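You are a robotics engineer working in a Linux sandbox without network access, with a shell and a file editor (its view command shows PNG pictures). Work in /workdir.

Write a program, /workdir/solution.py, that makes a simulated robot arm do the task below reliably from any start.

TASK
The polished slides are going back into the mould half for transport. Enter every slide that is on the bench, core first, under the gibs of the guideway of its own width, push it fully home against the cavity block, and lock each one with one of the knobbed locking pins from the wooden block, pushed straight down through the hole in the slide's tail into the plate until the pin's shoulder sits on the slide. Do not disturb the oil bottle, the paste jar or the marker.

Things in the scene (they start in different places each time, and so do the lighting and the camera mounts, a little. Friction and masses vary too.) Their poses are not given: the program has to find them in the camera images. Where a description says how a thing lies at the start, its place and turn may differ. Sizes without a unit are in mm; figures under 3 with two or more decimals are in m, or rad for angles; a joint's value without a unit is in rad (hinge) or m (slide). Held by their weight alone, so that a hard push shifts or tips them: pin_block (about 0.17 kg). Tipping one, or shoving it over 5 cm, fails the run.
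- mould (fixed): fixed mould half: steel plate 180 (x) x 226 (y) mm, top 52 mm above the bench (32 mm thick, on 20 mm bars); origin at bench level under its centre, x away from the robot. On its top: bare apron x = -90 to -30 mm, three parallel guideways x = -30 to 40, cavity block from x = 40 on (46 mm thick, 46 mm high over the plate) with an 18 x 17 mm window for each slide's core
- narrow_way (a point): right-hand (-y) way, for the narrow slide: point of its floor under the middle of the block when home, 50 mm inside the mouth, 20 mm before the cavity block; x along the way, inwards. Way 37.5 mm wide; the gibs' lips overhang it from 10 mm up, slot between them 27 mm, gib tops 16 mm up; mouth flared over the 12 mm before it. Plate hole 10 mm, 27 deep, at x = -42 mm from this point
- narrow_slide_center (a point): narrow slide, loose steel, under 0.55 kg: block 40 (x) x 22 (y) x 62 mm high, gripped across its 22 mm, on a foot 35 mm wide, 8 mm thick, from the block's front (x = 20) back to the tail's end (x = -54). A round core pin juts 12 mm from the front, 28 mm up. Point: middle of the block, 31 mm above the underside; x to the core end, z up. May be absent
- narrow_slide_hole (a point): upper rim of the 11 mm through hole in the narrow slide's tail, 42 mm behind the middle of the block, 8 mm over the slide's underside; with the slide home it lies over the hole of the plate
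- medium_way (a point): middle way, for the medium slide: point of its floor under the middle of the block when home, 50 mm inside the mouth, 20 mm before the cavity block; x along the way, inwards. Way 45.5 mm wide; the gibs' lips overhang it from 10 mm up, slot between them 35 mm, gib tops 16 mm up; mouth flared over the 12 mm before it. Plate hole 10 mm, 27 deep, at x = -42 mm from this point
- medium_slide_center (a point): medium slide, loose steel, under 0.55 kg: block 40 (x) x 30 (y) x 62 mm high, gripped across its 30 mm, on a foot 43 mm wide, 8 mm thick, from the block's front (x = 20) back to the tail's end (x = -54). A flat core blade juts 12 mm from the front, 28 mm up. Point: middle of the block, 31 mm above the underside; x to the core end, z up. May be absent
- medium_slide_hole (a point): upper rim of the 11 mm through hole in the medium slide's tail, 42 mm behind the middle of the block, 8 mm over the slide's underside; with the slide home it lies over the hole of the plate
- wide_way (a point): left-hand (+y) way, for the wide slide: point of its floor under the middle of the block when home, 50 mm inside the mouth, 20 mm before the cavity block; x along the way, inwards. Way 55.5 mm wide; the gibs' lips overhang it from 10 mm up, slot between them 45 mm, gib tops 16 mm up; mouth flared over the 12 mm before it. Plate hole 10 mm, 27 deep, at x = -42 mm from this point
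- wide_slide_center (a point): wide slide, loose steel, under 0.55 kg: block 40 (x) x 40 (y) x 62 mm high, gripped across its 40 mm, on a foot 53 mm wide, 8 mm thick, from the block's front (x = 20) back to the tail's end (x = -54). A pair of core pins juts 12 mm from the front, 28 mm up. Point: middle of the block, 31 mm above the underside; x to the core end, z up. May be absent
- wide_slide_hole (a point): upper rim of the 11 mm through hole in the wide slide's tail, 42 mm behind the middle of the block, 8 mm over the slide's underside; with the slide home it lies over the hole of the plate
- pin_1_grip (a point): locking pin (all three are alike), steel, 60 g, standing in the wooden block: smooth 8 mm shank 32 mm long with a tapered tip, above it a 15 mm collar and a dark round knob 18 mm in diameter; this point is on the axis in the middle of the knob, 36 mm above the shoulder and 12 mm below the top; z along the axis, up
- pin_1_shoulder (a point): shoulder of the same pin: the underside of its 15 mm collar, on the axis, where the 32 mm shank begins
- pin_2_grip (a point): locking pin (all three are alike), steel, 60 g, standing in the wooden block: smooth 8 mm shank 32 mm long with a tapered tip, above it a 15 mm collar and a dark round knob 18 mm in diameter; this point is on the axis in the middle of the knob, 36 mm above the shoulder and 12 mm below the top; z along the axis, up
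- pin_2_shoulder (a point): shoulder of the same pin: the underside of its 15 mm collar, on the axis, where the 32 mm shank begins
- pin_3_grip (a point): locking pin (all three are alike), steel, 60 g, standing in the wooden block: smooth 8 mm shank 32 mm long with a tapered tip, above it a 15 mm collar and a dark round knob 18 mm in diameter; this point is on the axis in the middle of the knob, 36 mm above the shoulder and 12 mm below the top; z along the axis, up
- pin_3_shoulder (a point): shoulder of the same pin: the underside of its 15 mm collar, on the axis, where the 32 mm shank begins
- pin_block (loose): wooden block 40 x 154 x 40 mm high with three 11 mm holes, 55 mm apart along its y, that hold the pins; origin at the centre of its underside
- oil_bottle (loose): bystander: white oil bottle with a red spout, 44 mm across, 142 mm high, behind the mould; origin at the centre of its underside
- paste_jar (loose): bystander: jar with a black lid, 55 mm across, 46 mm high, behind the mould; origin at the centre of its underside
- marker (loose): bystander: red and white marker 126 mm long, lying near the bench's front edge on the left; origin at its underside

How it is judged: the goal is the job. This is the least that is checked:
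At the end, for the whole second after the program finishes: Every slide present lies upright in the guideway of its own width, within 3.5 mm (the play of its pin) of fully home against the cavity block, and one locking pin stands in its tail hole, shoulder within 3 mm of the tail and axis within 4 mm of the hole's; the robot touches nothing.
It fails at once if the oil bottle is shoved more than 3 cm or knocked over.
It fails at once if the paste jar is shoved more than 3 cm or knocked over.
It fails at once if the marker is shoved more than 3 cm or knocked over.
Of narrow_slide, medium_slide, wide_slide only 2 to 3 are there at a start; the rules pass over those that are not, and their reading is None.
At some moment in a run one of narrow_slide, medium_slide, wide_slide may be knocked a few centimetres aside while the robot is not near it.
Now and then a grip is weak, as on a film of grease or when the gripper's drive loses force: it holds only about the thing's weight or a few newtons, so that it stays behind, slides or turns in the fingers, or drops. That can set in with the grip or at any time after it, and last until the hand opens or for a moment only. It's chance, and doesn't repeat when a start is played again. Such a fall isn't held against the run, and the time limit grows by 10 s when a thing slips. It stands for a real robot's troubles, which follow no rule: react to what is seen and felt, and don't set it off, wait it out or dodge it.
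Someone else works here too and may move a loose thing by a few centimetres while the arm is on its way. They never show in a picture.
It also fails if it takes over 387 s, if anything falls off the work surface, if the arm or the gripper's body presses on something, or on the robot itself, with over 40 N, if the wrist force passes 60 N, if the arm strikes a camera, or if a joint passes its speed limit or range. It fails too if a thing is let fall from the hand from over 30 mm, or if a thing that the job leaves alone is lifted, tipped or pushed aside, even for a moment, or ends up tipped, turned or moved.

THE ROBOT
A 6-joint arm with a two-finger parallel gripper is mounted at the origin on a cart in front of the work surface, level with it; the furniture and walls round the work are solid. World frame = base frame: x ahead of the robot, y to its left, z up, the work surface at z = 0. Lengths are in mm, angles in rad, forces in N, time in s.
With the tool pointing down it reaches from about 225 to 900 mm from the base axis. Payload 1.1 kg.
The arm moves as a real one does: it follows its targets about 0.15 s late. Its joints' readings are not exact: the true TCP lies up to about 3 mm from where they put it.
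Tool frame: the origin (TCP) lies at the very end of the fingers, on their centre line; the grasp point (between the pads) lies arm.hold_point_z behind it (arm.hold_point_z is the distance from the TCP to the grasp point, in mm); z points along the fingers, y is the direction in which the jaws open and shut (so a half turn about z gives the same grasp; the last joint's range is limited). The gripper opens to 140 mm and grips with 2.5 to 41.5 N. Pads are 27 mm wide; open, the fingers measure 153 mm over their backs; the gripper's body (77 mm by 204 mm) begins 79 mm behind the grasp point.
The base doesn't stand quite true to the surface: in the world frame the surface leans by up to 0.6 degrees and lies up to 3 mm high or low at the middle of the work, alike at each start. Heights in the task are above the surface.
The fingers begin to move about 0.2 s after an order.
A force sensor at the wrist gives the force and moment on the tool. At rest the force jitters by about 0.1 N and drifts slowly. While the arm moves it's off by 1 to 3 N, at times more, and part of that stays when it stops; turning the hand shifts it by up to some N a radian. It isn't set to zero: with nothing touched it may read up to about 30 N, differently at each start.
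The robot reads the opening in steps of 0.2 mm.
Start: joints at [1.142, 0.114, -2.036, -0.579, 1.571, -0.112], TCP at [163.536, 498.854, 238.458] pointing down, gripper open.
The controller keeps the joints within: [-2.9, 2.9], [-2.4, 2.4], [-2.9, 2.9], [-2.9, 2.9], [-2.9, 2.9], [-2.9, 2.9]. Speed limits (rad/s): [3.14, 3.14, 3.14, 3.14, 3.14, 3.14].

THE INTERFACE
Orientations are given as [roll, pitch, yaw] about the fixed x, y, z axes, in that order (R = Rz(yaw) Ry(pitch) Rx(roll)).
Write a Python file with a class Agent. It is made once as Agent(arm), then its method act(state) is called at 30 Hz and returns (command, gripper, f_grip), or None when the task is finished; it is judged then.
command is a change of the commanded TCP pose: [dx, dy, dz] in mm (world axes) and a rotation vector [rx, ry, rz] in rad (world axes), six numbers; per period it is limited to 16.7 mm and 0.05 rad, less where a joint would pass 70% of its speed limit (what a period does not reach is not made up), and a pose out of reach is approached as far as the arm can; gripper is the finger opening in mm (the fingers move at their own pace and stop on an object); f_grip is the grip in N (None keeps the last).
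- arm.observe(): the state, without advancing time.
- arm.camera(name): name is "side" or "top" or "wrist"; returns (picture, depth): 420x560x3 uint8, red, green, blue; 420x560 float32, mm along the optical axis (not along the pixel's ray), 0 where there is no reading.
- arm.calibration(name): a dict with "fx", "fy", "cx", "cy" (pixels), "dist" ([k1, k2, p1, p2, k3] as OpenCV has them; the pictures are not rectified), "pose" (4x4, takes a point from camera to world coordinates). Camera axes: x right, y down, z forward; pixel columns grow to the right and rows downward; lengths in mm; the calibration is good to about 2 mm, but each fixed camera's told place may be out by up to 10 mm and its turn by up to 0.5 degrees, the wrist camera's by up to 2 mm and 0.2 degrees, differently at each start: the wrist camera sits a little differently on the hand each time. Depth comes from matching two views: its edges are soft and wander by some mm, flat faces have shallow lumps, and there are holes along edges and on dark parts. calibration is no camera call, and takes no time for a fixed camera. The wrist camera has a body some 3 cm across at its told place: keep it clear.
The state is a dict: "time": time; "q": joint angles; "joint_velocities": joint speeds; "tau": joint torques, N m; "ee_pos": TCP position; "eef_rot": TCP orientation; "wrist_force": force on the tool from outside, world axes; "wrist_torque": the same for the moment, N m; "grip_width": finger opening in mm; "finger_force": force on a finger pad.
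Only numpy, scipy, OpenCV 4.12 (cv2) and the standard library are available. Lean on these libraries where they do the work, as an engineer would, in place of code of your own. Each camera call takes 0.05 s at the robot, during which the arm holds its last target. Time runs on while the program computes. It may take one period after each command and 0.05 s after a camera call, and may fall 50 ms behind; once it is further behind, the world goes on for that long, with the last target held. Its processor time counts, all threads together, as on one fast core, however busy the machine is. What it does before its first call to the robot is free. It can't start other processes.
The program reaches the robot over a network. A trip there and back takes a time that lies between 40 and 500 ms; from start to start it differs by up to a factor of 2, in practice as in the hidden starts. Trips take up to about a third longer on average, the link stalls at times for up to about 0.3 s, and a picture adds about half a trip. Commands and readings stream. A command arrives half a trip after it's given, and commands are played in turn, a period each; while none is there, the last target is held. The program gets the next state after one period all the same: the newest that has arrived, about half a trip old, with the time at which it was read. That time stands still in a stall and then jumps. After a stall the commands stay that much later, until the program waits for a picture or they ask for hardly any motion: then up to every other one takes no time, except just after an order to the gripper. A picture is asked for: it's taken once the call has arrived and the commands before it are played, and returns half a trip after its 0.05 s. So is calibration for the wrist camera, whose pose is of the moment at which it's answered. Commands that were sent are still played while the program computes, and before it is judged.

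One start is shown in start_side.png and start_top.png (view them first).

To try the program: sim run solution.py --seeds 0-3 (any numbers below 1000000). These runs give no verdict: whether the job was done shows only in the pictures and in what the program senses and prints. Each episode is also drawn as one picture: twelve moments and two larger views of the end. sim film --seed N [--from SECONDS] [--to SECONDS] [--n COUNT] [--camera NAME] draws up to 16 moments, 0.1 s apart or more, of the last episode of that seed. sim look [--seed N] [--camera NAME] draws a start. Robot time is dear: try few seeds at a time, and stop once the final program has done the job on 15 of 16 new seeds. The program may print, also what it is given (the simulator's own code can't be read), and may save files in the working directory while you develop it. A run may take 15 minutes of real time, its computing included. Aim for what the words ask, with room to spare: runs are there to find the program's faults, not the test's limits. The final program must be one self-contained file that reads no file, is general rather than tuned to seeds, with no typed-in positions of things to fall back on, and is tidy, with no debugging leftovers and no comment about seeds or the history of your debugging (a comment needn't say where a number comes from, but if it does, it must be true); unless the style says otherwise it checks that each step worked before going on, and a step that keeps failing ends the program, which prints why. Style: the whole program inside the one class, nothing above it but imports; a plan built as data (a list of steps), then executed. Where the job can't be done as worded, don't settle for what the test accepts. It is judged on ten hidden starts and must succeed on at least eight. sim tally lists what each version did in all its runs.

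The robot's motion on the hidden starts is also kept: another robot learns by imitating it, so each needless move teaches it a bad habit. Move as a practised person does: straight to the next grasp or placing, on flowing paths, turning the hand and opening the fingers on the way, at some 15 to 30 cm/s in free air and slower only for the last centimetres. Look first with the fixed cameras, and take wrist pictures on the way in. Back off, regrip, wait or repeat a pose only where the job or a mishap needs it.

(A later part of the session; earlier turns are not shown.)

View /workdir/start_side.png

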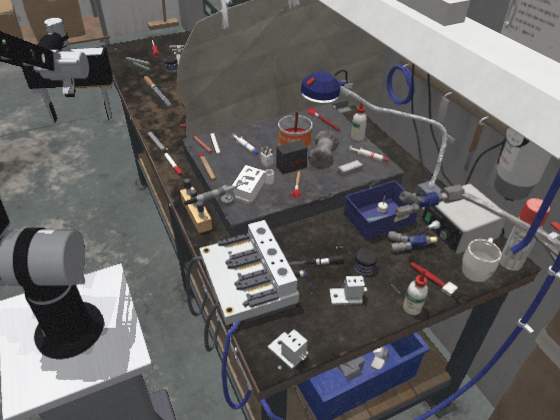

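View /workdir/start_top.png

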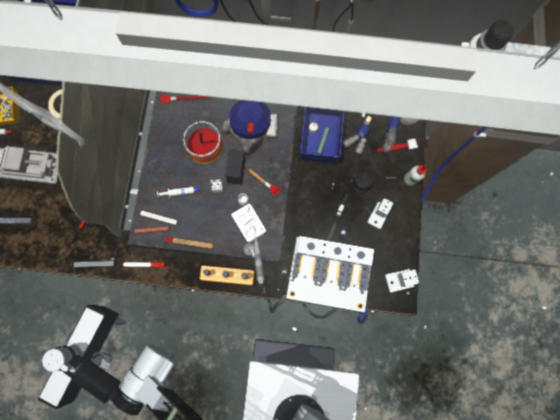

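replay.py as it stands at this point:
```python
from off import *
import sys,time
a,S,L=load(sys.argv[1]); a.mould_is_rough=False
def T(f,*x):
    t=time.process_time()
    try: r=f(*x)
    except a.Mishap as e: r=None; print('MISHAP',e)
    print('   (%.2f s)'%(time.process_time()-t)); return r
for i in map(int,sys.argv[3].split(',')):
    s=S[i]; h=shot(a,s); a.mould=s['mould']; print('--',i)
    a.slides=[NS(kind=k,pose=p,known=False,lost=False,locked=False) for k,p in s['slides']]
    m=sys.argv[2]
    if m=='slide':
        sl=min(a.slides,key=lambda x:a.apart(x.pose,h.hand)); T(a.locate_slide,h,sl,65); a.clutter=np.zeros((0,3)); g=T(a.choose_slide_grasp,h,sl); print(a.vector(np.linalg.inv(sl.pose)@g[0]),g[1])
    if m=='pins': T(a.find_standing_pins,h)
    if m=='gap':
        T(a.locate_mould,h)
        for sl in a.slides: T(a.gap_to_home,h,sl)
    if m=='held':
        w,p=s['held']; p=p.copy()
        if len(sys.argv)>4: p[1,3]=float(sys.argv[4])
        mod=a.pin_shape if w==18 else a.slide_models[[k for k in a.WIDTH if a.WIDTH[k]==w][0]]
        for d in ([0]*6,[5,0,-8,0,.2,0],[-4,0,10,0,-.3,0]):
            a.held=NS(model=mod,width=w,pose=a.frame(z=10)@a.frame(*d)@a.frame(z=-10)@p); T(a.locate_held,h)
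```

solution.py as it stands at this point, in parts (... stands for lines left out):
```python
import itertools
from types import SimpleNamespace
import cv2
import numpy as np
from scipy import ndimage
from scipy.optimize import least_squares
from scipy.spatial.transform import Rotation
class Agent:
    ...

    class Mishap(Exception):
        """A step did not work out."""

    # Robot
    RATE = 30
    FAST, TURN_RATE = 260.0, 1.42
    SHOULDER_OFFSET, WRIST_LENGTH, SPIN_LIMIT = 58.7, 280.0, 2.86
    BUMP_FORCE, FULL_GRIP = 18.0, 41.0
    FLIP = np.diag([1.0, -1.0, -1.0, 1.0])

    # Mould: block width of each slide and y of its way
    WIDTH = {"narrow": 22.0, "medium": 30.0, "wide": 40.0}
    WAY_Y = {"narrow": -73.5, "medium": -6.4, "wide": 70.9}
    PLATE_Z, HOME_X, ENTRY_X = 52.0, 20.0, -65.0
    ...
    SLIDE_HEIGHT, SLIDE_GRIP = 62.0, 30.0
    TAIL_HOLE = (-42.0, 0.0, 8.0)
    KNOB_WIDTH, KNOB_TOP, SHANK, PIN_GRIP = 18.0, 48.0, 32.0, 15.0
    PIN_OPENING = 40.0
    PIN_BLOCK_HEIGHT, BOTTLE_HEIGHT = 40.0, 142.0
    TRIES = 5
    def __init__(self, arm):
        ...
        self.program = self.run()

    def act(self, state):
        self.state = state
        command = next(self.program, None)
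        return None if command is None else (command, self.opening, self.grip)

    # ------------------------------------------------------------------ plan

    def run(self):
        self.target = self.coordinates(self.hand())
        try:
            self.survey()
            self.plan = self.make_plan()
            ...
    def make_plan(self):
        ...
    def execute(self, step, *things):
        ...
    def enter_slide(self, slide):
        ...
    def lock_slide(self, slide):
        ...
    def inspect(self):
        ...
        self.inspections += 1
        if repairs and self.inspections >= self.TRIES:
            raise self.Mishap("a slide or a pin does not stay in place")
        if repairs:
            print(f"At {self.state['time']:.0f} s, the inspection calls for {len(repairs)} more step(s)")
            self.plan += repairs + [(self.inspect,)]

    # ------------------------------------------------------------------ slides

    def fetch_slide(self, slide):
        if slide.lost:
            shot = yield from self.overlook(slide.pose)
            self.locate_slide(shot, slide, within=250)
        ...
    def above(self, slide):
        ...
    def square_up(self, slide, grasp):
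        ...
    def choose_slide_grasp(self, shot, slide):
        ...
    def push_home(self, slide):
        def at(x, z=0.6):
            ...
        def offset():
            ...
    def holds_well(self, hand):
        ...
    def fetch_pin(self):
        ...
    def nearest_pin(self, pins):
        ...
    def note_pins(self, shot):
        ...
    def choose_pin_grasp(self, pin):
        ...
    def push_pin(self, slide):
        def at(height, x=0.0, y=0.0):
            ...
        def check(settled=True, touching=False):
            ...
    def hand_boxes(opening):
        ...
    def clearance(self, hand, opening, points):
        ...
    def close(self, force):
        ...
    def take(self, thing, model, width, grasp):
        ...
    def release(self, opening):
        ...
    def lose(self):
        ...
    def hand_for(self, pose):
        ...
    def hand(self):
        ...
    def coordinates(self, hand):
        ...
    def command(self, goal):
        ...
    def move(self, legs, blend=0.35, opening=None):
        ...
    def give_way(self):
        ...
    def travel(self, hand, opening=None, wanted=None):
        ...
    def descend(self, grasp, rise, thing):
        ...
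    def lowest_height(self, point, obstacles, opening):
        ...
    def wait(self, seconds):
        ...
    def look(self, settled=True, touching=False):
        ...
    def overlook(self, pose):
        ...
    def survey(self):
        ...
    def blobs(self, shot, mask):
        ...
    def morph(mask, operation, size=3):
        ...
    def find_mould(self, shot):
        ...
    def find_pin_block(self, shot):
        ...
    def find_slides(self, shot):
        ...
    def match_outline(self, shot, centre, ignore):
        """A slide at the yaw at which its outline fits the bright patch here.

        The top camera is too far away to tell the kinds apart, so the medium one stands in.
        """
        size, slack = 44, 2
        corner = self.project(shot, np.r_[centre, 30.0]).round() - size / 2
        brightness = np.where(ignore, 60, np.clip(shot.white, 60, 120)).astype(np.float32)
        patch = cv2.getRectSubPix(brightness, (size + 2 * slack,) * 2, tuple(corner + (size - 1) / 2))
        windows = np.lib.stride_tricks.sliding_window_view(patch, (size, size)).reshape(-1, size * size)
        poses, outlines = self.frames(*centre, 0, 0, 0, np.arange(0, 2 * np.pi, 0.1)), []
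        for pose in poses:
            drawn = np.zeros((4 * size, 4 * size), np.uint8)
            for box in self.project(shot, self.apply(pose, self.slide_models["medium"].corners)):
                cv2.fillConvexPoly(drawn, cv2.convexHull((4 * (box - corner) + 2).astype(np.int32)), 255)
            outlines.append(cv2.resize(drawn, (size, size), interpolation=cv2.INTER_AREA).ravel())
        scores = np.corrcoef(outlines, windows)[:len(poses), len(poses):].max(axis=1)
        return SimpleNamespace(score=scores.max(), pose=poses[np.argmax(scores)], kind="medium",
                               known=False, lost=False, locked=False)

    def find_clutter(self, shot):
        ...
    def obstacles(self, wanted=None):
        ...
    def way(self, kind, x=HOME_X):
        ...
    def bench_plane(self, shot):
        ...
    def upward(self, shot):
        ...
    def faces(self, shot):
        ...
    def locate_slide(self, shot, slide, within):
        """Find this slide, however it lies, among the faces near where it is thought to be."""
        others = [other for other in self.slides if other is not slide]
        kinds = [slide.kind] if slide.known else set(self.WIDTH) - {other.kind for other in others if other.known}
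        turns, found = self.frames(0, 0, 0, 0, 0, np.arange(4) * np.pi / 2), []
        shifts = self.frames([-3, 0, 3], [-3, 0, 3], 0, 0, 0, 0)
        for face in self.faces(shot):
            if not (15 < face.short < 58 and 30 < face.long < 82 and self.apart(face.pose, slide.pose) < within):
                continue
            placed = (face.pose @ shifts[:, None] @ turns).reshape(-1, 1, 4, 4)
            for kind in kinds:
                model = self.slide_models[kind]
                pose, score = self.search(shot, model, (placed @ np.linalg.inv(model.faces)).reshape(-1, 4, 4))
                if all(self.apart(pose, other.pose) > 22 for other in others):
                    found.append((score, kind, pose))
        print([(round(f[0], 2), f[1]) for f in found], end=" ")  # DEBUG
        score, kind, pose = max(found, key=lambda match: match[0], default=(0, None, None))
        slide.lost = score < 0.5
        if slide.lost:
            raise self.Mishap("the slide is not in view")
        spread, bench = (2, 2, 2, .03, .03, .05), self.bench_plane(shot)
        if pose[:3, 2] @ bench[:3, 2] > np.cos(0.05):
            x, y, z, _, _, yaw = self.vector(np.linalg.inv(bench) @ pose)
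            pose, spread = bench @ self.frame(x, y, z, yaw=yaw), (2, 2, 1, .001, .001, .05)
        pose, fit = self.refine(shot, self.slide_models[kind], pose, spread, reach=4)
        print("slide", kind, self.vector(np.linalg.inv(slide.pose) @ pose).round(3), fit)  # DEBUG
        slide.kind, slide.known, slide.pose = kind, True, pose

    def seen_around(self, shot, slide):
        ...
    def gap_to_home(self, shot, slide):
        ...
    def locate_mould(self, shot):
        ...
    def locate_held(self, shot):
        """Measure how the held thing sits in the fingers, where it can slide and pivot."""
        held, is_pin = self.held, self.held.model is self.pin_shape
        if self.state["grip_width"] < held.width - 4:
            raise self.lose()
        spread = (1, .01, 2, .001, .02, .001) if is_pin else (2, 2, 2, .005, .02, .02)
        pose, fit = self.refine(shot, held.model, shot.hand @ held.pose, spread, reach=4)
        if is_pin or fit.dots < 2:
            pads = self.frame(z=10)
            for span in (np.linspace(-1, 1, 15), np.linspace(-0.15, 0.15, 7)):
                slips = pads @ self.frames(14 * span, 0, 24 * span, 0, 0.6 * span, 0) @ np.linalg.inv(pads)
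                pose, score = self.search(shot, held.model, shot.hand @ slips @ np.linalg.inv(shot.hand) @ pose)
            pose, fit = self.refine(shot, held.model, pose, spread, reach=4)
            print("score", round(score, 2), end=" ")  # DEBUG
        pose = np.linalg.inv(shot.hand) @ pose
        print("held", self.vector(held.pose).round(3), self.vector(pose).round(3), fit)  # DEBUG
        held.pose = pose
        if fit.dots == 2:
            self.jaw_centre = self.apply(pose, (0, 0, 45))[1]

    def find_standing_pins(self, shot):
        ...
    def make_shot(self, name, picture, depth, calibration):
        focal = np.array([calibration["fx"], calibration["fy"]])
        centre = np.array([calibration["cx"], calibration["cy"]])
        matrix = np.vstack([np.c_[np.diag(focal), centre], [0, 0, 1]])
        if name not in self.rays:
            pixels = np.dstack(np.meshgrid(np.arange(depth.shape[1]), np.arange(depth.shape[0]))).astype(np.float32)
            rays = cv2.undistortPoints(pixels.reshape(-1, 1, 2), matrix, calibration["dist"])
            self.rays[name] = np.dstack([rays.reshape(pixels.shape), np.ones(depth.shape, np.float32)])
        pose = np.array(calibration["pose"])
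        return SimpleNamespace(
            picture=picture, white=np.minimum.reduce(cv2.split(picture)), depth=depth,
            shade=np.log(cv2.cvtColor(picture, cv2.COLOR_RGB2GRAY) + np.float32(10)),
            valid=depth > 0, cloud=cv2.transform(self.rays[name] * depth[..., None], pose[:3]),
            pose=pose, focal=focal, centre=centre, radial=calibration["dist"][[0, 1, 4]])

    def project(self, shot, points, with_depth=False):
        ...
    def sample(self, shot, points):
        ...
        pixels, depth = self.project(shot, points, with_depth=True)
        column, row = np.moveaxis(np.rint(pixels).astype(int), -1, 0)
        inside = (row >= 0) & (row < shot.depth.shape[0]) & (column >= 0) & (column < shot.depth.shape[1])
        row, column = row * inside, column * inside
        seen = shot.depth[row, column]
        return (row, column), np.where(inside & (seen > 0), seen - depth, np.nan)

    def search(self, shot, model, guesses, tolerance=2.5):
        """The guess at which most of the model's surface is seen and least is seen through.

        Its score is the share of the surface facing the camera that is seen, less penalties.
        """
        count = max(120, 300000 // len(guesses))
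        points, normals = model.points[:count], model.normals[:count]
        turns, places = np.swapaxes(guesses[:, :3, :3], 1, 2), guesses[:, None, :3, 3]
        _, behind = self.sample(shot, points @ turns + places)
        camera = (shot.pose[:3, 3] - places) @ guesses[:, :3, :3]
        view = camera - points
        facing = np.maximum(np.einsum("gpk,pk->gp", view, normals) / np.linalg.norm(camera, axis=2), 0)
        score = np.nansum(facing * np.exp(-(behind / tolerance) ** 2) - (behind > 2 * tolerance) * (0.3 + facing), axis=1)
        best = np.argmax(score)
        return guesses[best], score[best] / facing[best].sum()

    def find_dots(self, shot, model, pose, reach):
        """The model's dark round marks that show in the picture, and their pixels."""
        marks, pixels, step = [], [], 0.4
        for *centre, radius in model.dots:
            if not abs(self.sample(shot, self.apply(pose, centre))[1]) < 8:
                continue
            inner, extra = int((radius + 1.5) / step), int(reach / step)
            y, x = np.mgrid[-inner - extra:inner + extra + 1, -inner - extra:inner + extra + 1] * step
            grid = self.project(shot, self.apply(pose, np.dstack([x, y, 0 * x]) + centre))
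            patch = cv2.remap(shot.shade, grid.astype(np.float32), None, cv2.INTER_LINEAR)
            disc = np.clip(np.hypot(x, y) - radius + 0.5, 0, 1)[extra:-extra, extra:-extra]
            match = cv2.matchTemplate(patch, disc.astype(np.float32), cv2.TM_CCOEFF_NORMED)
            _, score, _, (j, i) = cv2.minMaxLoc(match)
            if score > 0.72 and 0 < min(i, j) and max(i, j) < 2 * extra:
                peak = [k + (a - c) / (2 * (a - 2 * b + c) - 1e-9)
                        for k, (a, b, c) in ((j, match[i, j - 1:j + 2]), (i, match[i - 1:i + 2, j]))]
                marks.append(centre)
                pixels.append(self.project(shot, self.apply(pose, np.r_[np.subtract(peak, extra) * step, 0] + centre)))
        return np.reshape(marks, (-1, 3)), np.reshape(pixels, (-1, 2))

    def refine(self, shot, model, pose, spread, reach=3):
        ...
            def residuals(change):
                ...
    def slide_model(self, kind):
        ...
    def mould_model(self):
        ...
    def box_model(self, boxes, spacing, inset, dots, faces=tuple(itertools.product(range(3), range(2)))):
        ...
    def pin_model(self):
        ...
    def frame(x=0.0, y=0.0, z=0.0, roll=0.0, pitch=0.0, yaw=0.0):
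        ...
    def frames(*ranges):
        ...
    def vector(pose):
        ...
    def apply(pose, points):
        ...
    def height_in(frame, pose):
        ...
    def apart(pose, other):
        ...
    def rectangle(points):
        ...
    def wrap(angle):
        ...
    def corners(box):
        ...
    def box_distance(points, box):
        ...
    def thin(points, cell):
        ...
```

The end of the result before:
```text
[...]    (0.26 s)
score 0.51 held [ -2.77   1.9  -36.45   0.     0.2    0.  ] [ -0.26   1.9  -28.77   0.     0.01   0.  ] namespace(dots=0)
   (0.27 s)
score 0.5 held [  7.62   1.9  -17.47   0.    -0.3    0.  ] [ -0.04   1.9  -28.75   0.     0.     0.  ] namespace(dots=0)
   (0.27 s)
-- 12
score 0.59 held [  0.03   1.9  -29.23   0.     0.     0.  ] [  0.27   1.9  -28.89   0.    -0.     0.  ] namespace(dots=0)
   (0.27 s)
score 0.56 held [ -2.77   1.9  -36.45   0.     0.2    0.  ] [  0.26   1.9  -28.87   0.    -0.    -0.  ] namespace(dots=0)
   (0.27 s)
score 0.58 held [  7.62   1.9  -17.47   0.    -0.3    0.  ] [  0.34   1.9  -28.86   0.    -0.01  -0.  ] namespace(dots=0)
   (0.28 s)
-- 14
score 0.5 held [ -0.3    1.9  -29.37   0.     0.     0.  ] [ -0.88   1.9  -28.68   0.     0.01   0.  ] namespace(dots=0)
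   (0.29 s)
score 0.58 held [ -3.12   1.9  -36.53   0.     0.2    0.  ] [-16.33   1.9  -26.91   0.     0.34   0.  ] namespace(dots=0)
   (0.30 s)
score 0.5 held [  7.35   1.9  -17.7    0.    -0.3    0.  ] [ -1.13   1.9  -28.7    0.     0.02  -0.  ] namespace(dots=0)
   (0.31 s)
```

```bash
cd /workdir; cat > ed.py <<'E'
s=open('/workdir/solution.py').read()
H='    # ------------------------------------------------------------------ '
def between(a,b,new):
    global s
    i=s.index(a); j=s.index(b,i); s=s[:i]+new+s[j:]
def rep(a,b):
    global s
    assert a in s, a
    s=s.replace(a,b)
def save(): open('/workdir/solution.py','w').write(s)
E
python3 - <<'E'
from ed import *
between('    def search(','    def find_dots','''    def search(self, shot, model, guesses, tolerance=2.5):
        """The guess at which most of the model's surface is seen and least is seen through.

        Its score is the share of the surface facing the camera that is seen, less penalties.
        """
        count = np.clip(60000 // len(guesses), 150, None)
        points, normals = model.points[:count], model.normals[:count]
        camera = (shot.pose[:3, 3] - guesses[:, None, :3, 3]) @ guesses[:, :3, :3]
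        camera = camera[:, 0]
        facing = (camera @ normals.T - np.sum(points * normals, axis=1)) / np.linalg.norm(camera, axis=1, keepdims=True)
        facing = np.maximum(facing, 0)
        index, behind = self.sample(shot, points @ np.swapaxes(guesses[:, :3, :3], 1, 2) + guesses[:, None, :3, 3])
        through = behind - shot.relief[index] > 2 * tolerance
        score = np.nansum(facing * np.exp(-(behind / tolerance) ** 2) - through * (0.3 + facing), axis=1)
        best = np.argmax(score)
        return guesses[best], score[best] / facing[best].sum()

''')
rep('''        return SimpleNamespace(
            picture=picture, white''','''        nearest = cv2.erode(np.where(depth > 0, depth, np.float32(1e4)), np.ones((5, 5), np.uint8))
        return SimpleNamespace(
            relief=depth - nearest, picture=picture, white''')
between('        if is_pin or fit.dots < 2:','        pose = np.linalg.inv(shot.hand) @ pose','''        _, score = self.search(shot, held.model, pose[None], tolerance=1.2)
        print("score", round(score, 2), end=" ")  # DEBUG
        if score < 0.5 if is_pin else fit.dots < 2:
            pads, slipped = shot.hand @ self.frame(z=10), shot.hand @ held.pose
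            for span, tolerance in ((np.linspace(-1, 1, 15), 2.5), (np.linspace(-0.15, 0.15, 7), 1.2)):
                slips = self.frames(14 * span, 0, 24 * span, 0, 0.6 * span, 0)
                slipped, _ = self.search(shot, held.model, pads @ slips @ np.linalg.inv(pads) @ slipped, tolerance)
            slipped, refit = self.refine(shot, held.model, slipped, spread, reach=4)
            print("slipped", round(self.search(shot, held.model, slipped[None], tolerance=1.2)[1], 2), end=" ")  # DEBUG
            if self.search(shot, held.model, slipped[None], tolerance=1.2)[1] > score + 0.03:
                pose, fit = slipped, refit
''')
rep('58.7, 280.0','58.7, 233.0')
rep('round(f[0], 2)','round(float(f[0]), 2)')
save()
E
f=d/r218130741.pk; python3 replay.py $f slide 1,4,7; python3 replay.py $f pins 10,13,16,19; python3 replay.py $f gap 11,19;  python3 replay.py $f held 2,5,11,12,14,17,18 1.9
```

```text
-- 1
[(-0.09, 'medium'), (-0.5, 'wide'), (0.57, 'narrow'), (0.08, 'medium'), (0.01, 'wide'), (0.17, 'narrow')] slide narrow [ 4.26 -7.57 -3.66  0.01  0.   -0.01] namespace(dots=2)
   (0.22 s)
grasp 28.8    (0.05 s)
[ 0.  0. 34.  0.  0.  0.] 46.0
-- 4
[(0.2, 'medium'), (0.25, 'wide'), (0.14, 'narrow'), (0.41, 'medium'), (0.42, 'wide'), (0.39, 'narrow')] MISHAP the slide is not in view
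   (0.19 s)
grasp 38.8    (0.05 s)
[ 0.  0. 34.  0.  0. -0.] 54.0
-- 7
[(0.25, 'medium'), (0.24, 'wide'), (0.28, 'narrow'), (0.59, 'medium'), (-0.06, 'wide'), (0.52, 'narrow')] slide medium [ 3.29  1.08 -1.38  0.01  0.01  0.03] namespace(dots=2)
   (0.22 s)
grasp 72.5    (0.05 s)
[ 0.  0. 34. -0.  0.  0.] 54.0
-- 10
knob [439.  169.8  95. ] 16.0 17.9 0.44
knob [377.9 232.4  36.3] 15.5 16.1 0.67
knob [377.4 287.4  36.7] 15.0 15.9 0.59
   (0.13 s)
-- 13
knob [375.1 342.3  36.6] 15.9 17.2 0.63
knob [375.1 288.   36.4] 15.2 15.9 0.63
   (0.09 s)
-- 16
knob [374.3 342.8  36.7] 15.3 16.5 0.65
   (0.08 s)
-- 19
knob [495.7 -77.9  55.6] 15.0 15.8 0.63
knob [477.3  63.3  56.7] 14.8 15.1 0.61
knob [486.6 -12.5  56.2] 15.2 15.3 0.62
   (0.12 s)
-- 11
mould [507.95  -2.86  -3.71   0.01  -0.     0.13] namespace(dots=18)
   (0.10 s)
gap medium [-2.77  0.97  0.02 -0.    0.   -0.01] 0.5 namespace(dots=2)
   (0.05 s)
gap narrow [ 0.15 -0.1  -0.16  0.    0.    0.  ] 0.48 namespace(dots=2)
   (0.05 s)
gap wide [-1.5   0.17 -0.2  -0.   -0.    0.01] 0.23 namespace(dots=0)
MISHAP the slide is not in its way
   (0.04 s)
-- 19
mould [507.89  -3.06  -3.6    0.01  -0.     0.13] namespace(dots=19)
   (0.11 s)
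gap medium [-2.27  0.91  0.04  0.   -0.    0.  ] 0.5 namespace(dots=2)
   (0.06 s)
gap narrow [ 0.2  -0.14  0.02  0.    0.    0.  ] 0.44 namespace(dots=2)
   (0.06 s)
gap wide [ 0.27  0.16  0.   -0.    0.    0.  ] 0.42 namespace(dots=2)
   (0.06 s)
-- 2
score 0.29 held [  8.29   1.9  -33.85  -0.    -0.2    0.  ] [  8.14   1.95 -32.92  -0.    -0.2    0.  ] namespace(dots=2)
   (0.06 s)
score -0.19 slipped 0.29 held [  4.41   1.9  -42.62  -0.     0.     0.  ] [  8.17   2.03 -32.92  -0.    -0.2    0.  ] namespace(dots=2)
   (0.88 s)
score -0.75 slipped 0.29 held [ 16.88   1.9  -19.44  -0.    -0.5    0.  ] [  8.12   2.03 -32.88  -0.    -0.2    0.  ] namespace(dots=2)
   (0.56 s)
-- 5
score 0.31 held [ -0.07   1.9  -40.42  -0.    -0.     0.  ] [ -0.16   1.9  -40.08  -0.    -0.     0.  ] namespace(dots=2)
   (0.04 s)
score -0.05 slipped 0.31 held [ -5.09   1.9  -47.41  -0.     0.2    0.  ] [ -0.19   1.88 -40.11  -0.    -0.     0.  ] namespace(dots=2)
   (0.63 s)
score -0.81 slipped 0.31 held [ 10.83   1.9  -28.19  -0.    -0.3    0.  ] [ -0.15   2.05 -40.07   0.    -0.     0.  ] namespace(dots=2)
   (0.55 s)
-- 11
score 0.46 slipped 0.46 held [  0.03   1.9  -29.23   0.     0.     0.  ] [  0.2    1.9  -28.7    0.    -0.01   0.  ] namespace(dots=0)
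   (0.53 s)
score -0.92 slipped 0.45 held [ -2.77   1.9  -36.45   0.     0.2    0.  ] [ -0.25   1.9  -28.75   0.     0.01   0.  ] namespace(dots=0)
   (0.51 s)
score -1.15 slipped 0.46 held [  7.62   1.9  -17.47   0.    -0.3    0.  ] [ -0.11   1.9  -28.75   0.     0.     0.  ] namespace(dots=0)
   (0.53 s)
-- 12
score 0.46 slipped 0.46 held [  0.03   1.9  -29.23   0.     0.     0.  ] [  0.23   1.9  -28.92   0.    -0.     0.  ] namespace(dots=0)
   (0.51 s)
score -0.96 slipped 0.44 held [ -2.77   1.9  -36.45   0.     0.2    0.  ] [  0.51   1.9  -28.71   0.    -0.01  -0.  ] namespace(dots=0)
   (0.54 s)
score -0.56 slipped 0.46 held [  7.62   1.9  -17.47   0.    -0.3    0.  ] [  0.32   1.9  -28.89   0.    -0.01  -0.  ] namespace(dots=0)
   (0.53 s)
-- 14
score 0.42 slipped 0.43 held [ -0.3    1.9  -29.37   0.     0.     0.  ] [ -0.32   1.9  -28.78   0.    -0.01   0.  ] namespace(dots=0)
   (0.53 s)
score -0.86 slipped 0.43 held [ -3.12   1.9  -36.53   0.     0.2    0.  ] [ -0.36   1.9  -28.71   0.    -0.01   0.  ] namespace(dots=0)
   (0.47 s)
score -1.15 slipped 0.43 held [  7.35   1.9  -17.7    0.    -0.3    0.  ] [ -0.76   1.9  -28.7    0.     0.01   0.  ] namespace(dots=0)
   (0.45 s)
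-- 17
score 0.41 slipped 0.44 held [ -0.23   1.9  -29.32   0.     0.     0.  ] [ -0.53   1.9  -29.02   0.     0.01   0.  ] namespace(dots=0)
   (0.52 s)
score -0.94 slipped 0.43 held [ -3.03   1.9  -36.49   0.     0.2    0.  ] [ -3.12   1.9  -28.87   0.     0.08   0.  ] namespace(dots=0)
   (0.53 s)
score -1.09 slipped 0.4 held [  7.4    1.9  -17.63   0.    -0.3    0.  ] [ -0.14   1.9  -29.01   0.    -0.     0.  ] namespace(dots=0)
   (0.52 s)
-- 18
score 0.45 slipped 0.42 held [ -0.23   1.9  -29.32   0.     0.     0.  ] [  0.06   1.9  -29.     0.    -0.01   0.  ] namespace(dots=0)
   (0.48 s)
score -0.58 slipped 0.46 held [ -3.03   1.9  -36.49   0.     0.2    0.  ] [ -0.01   1.9  -29.01   0.    -0.01   0.  ] namespace(dots=0)
   (0.51 s)
score -0.49 slipped 0.46 held [  7.4    1.9  -17.63   0.    -0.3    0.  ] [ -0.37   1.9  -29.06   0.     0.     0.  ] namespace(dots=0)
   (0.50 s)
```

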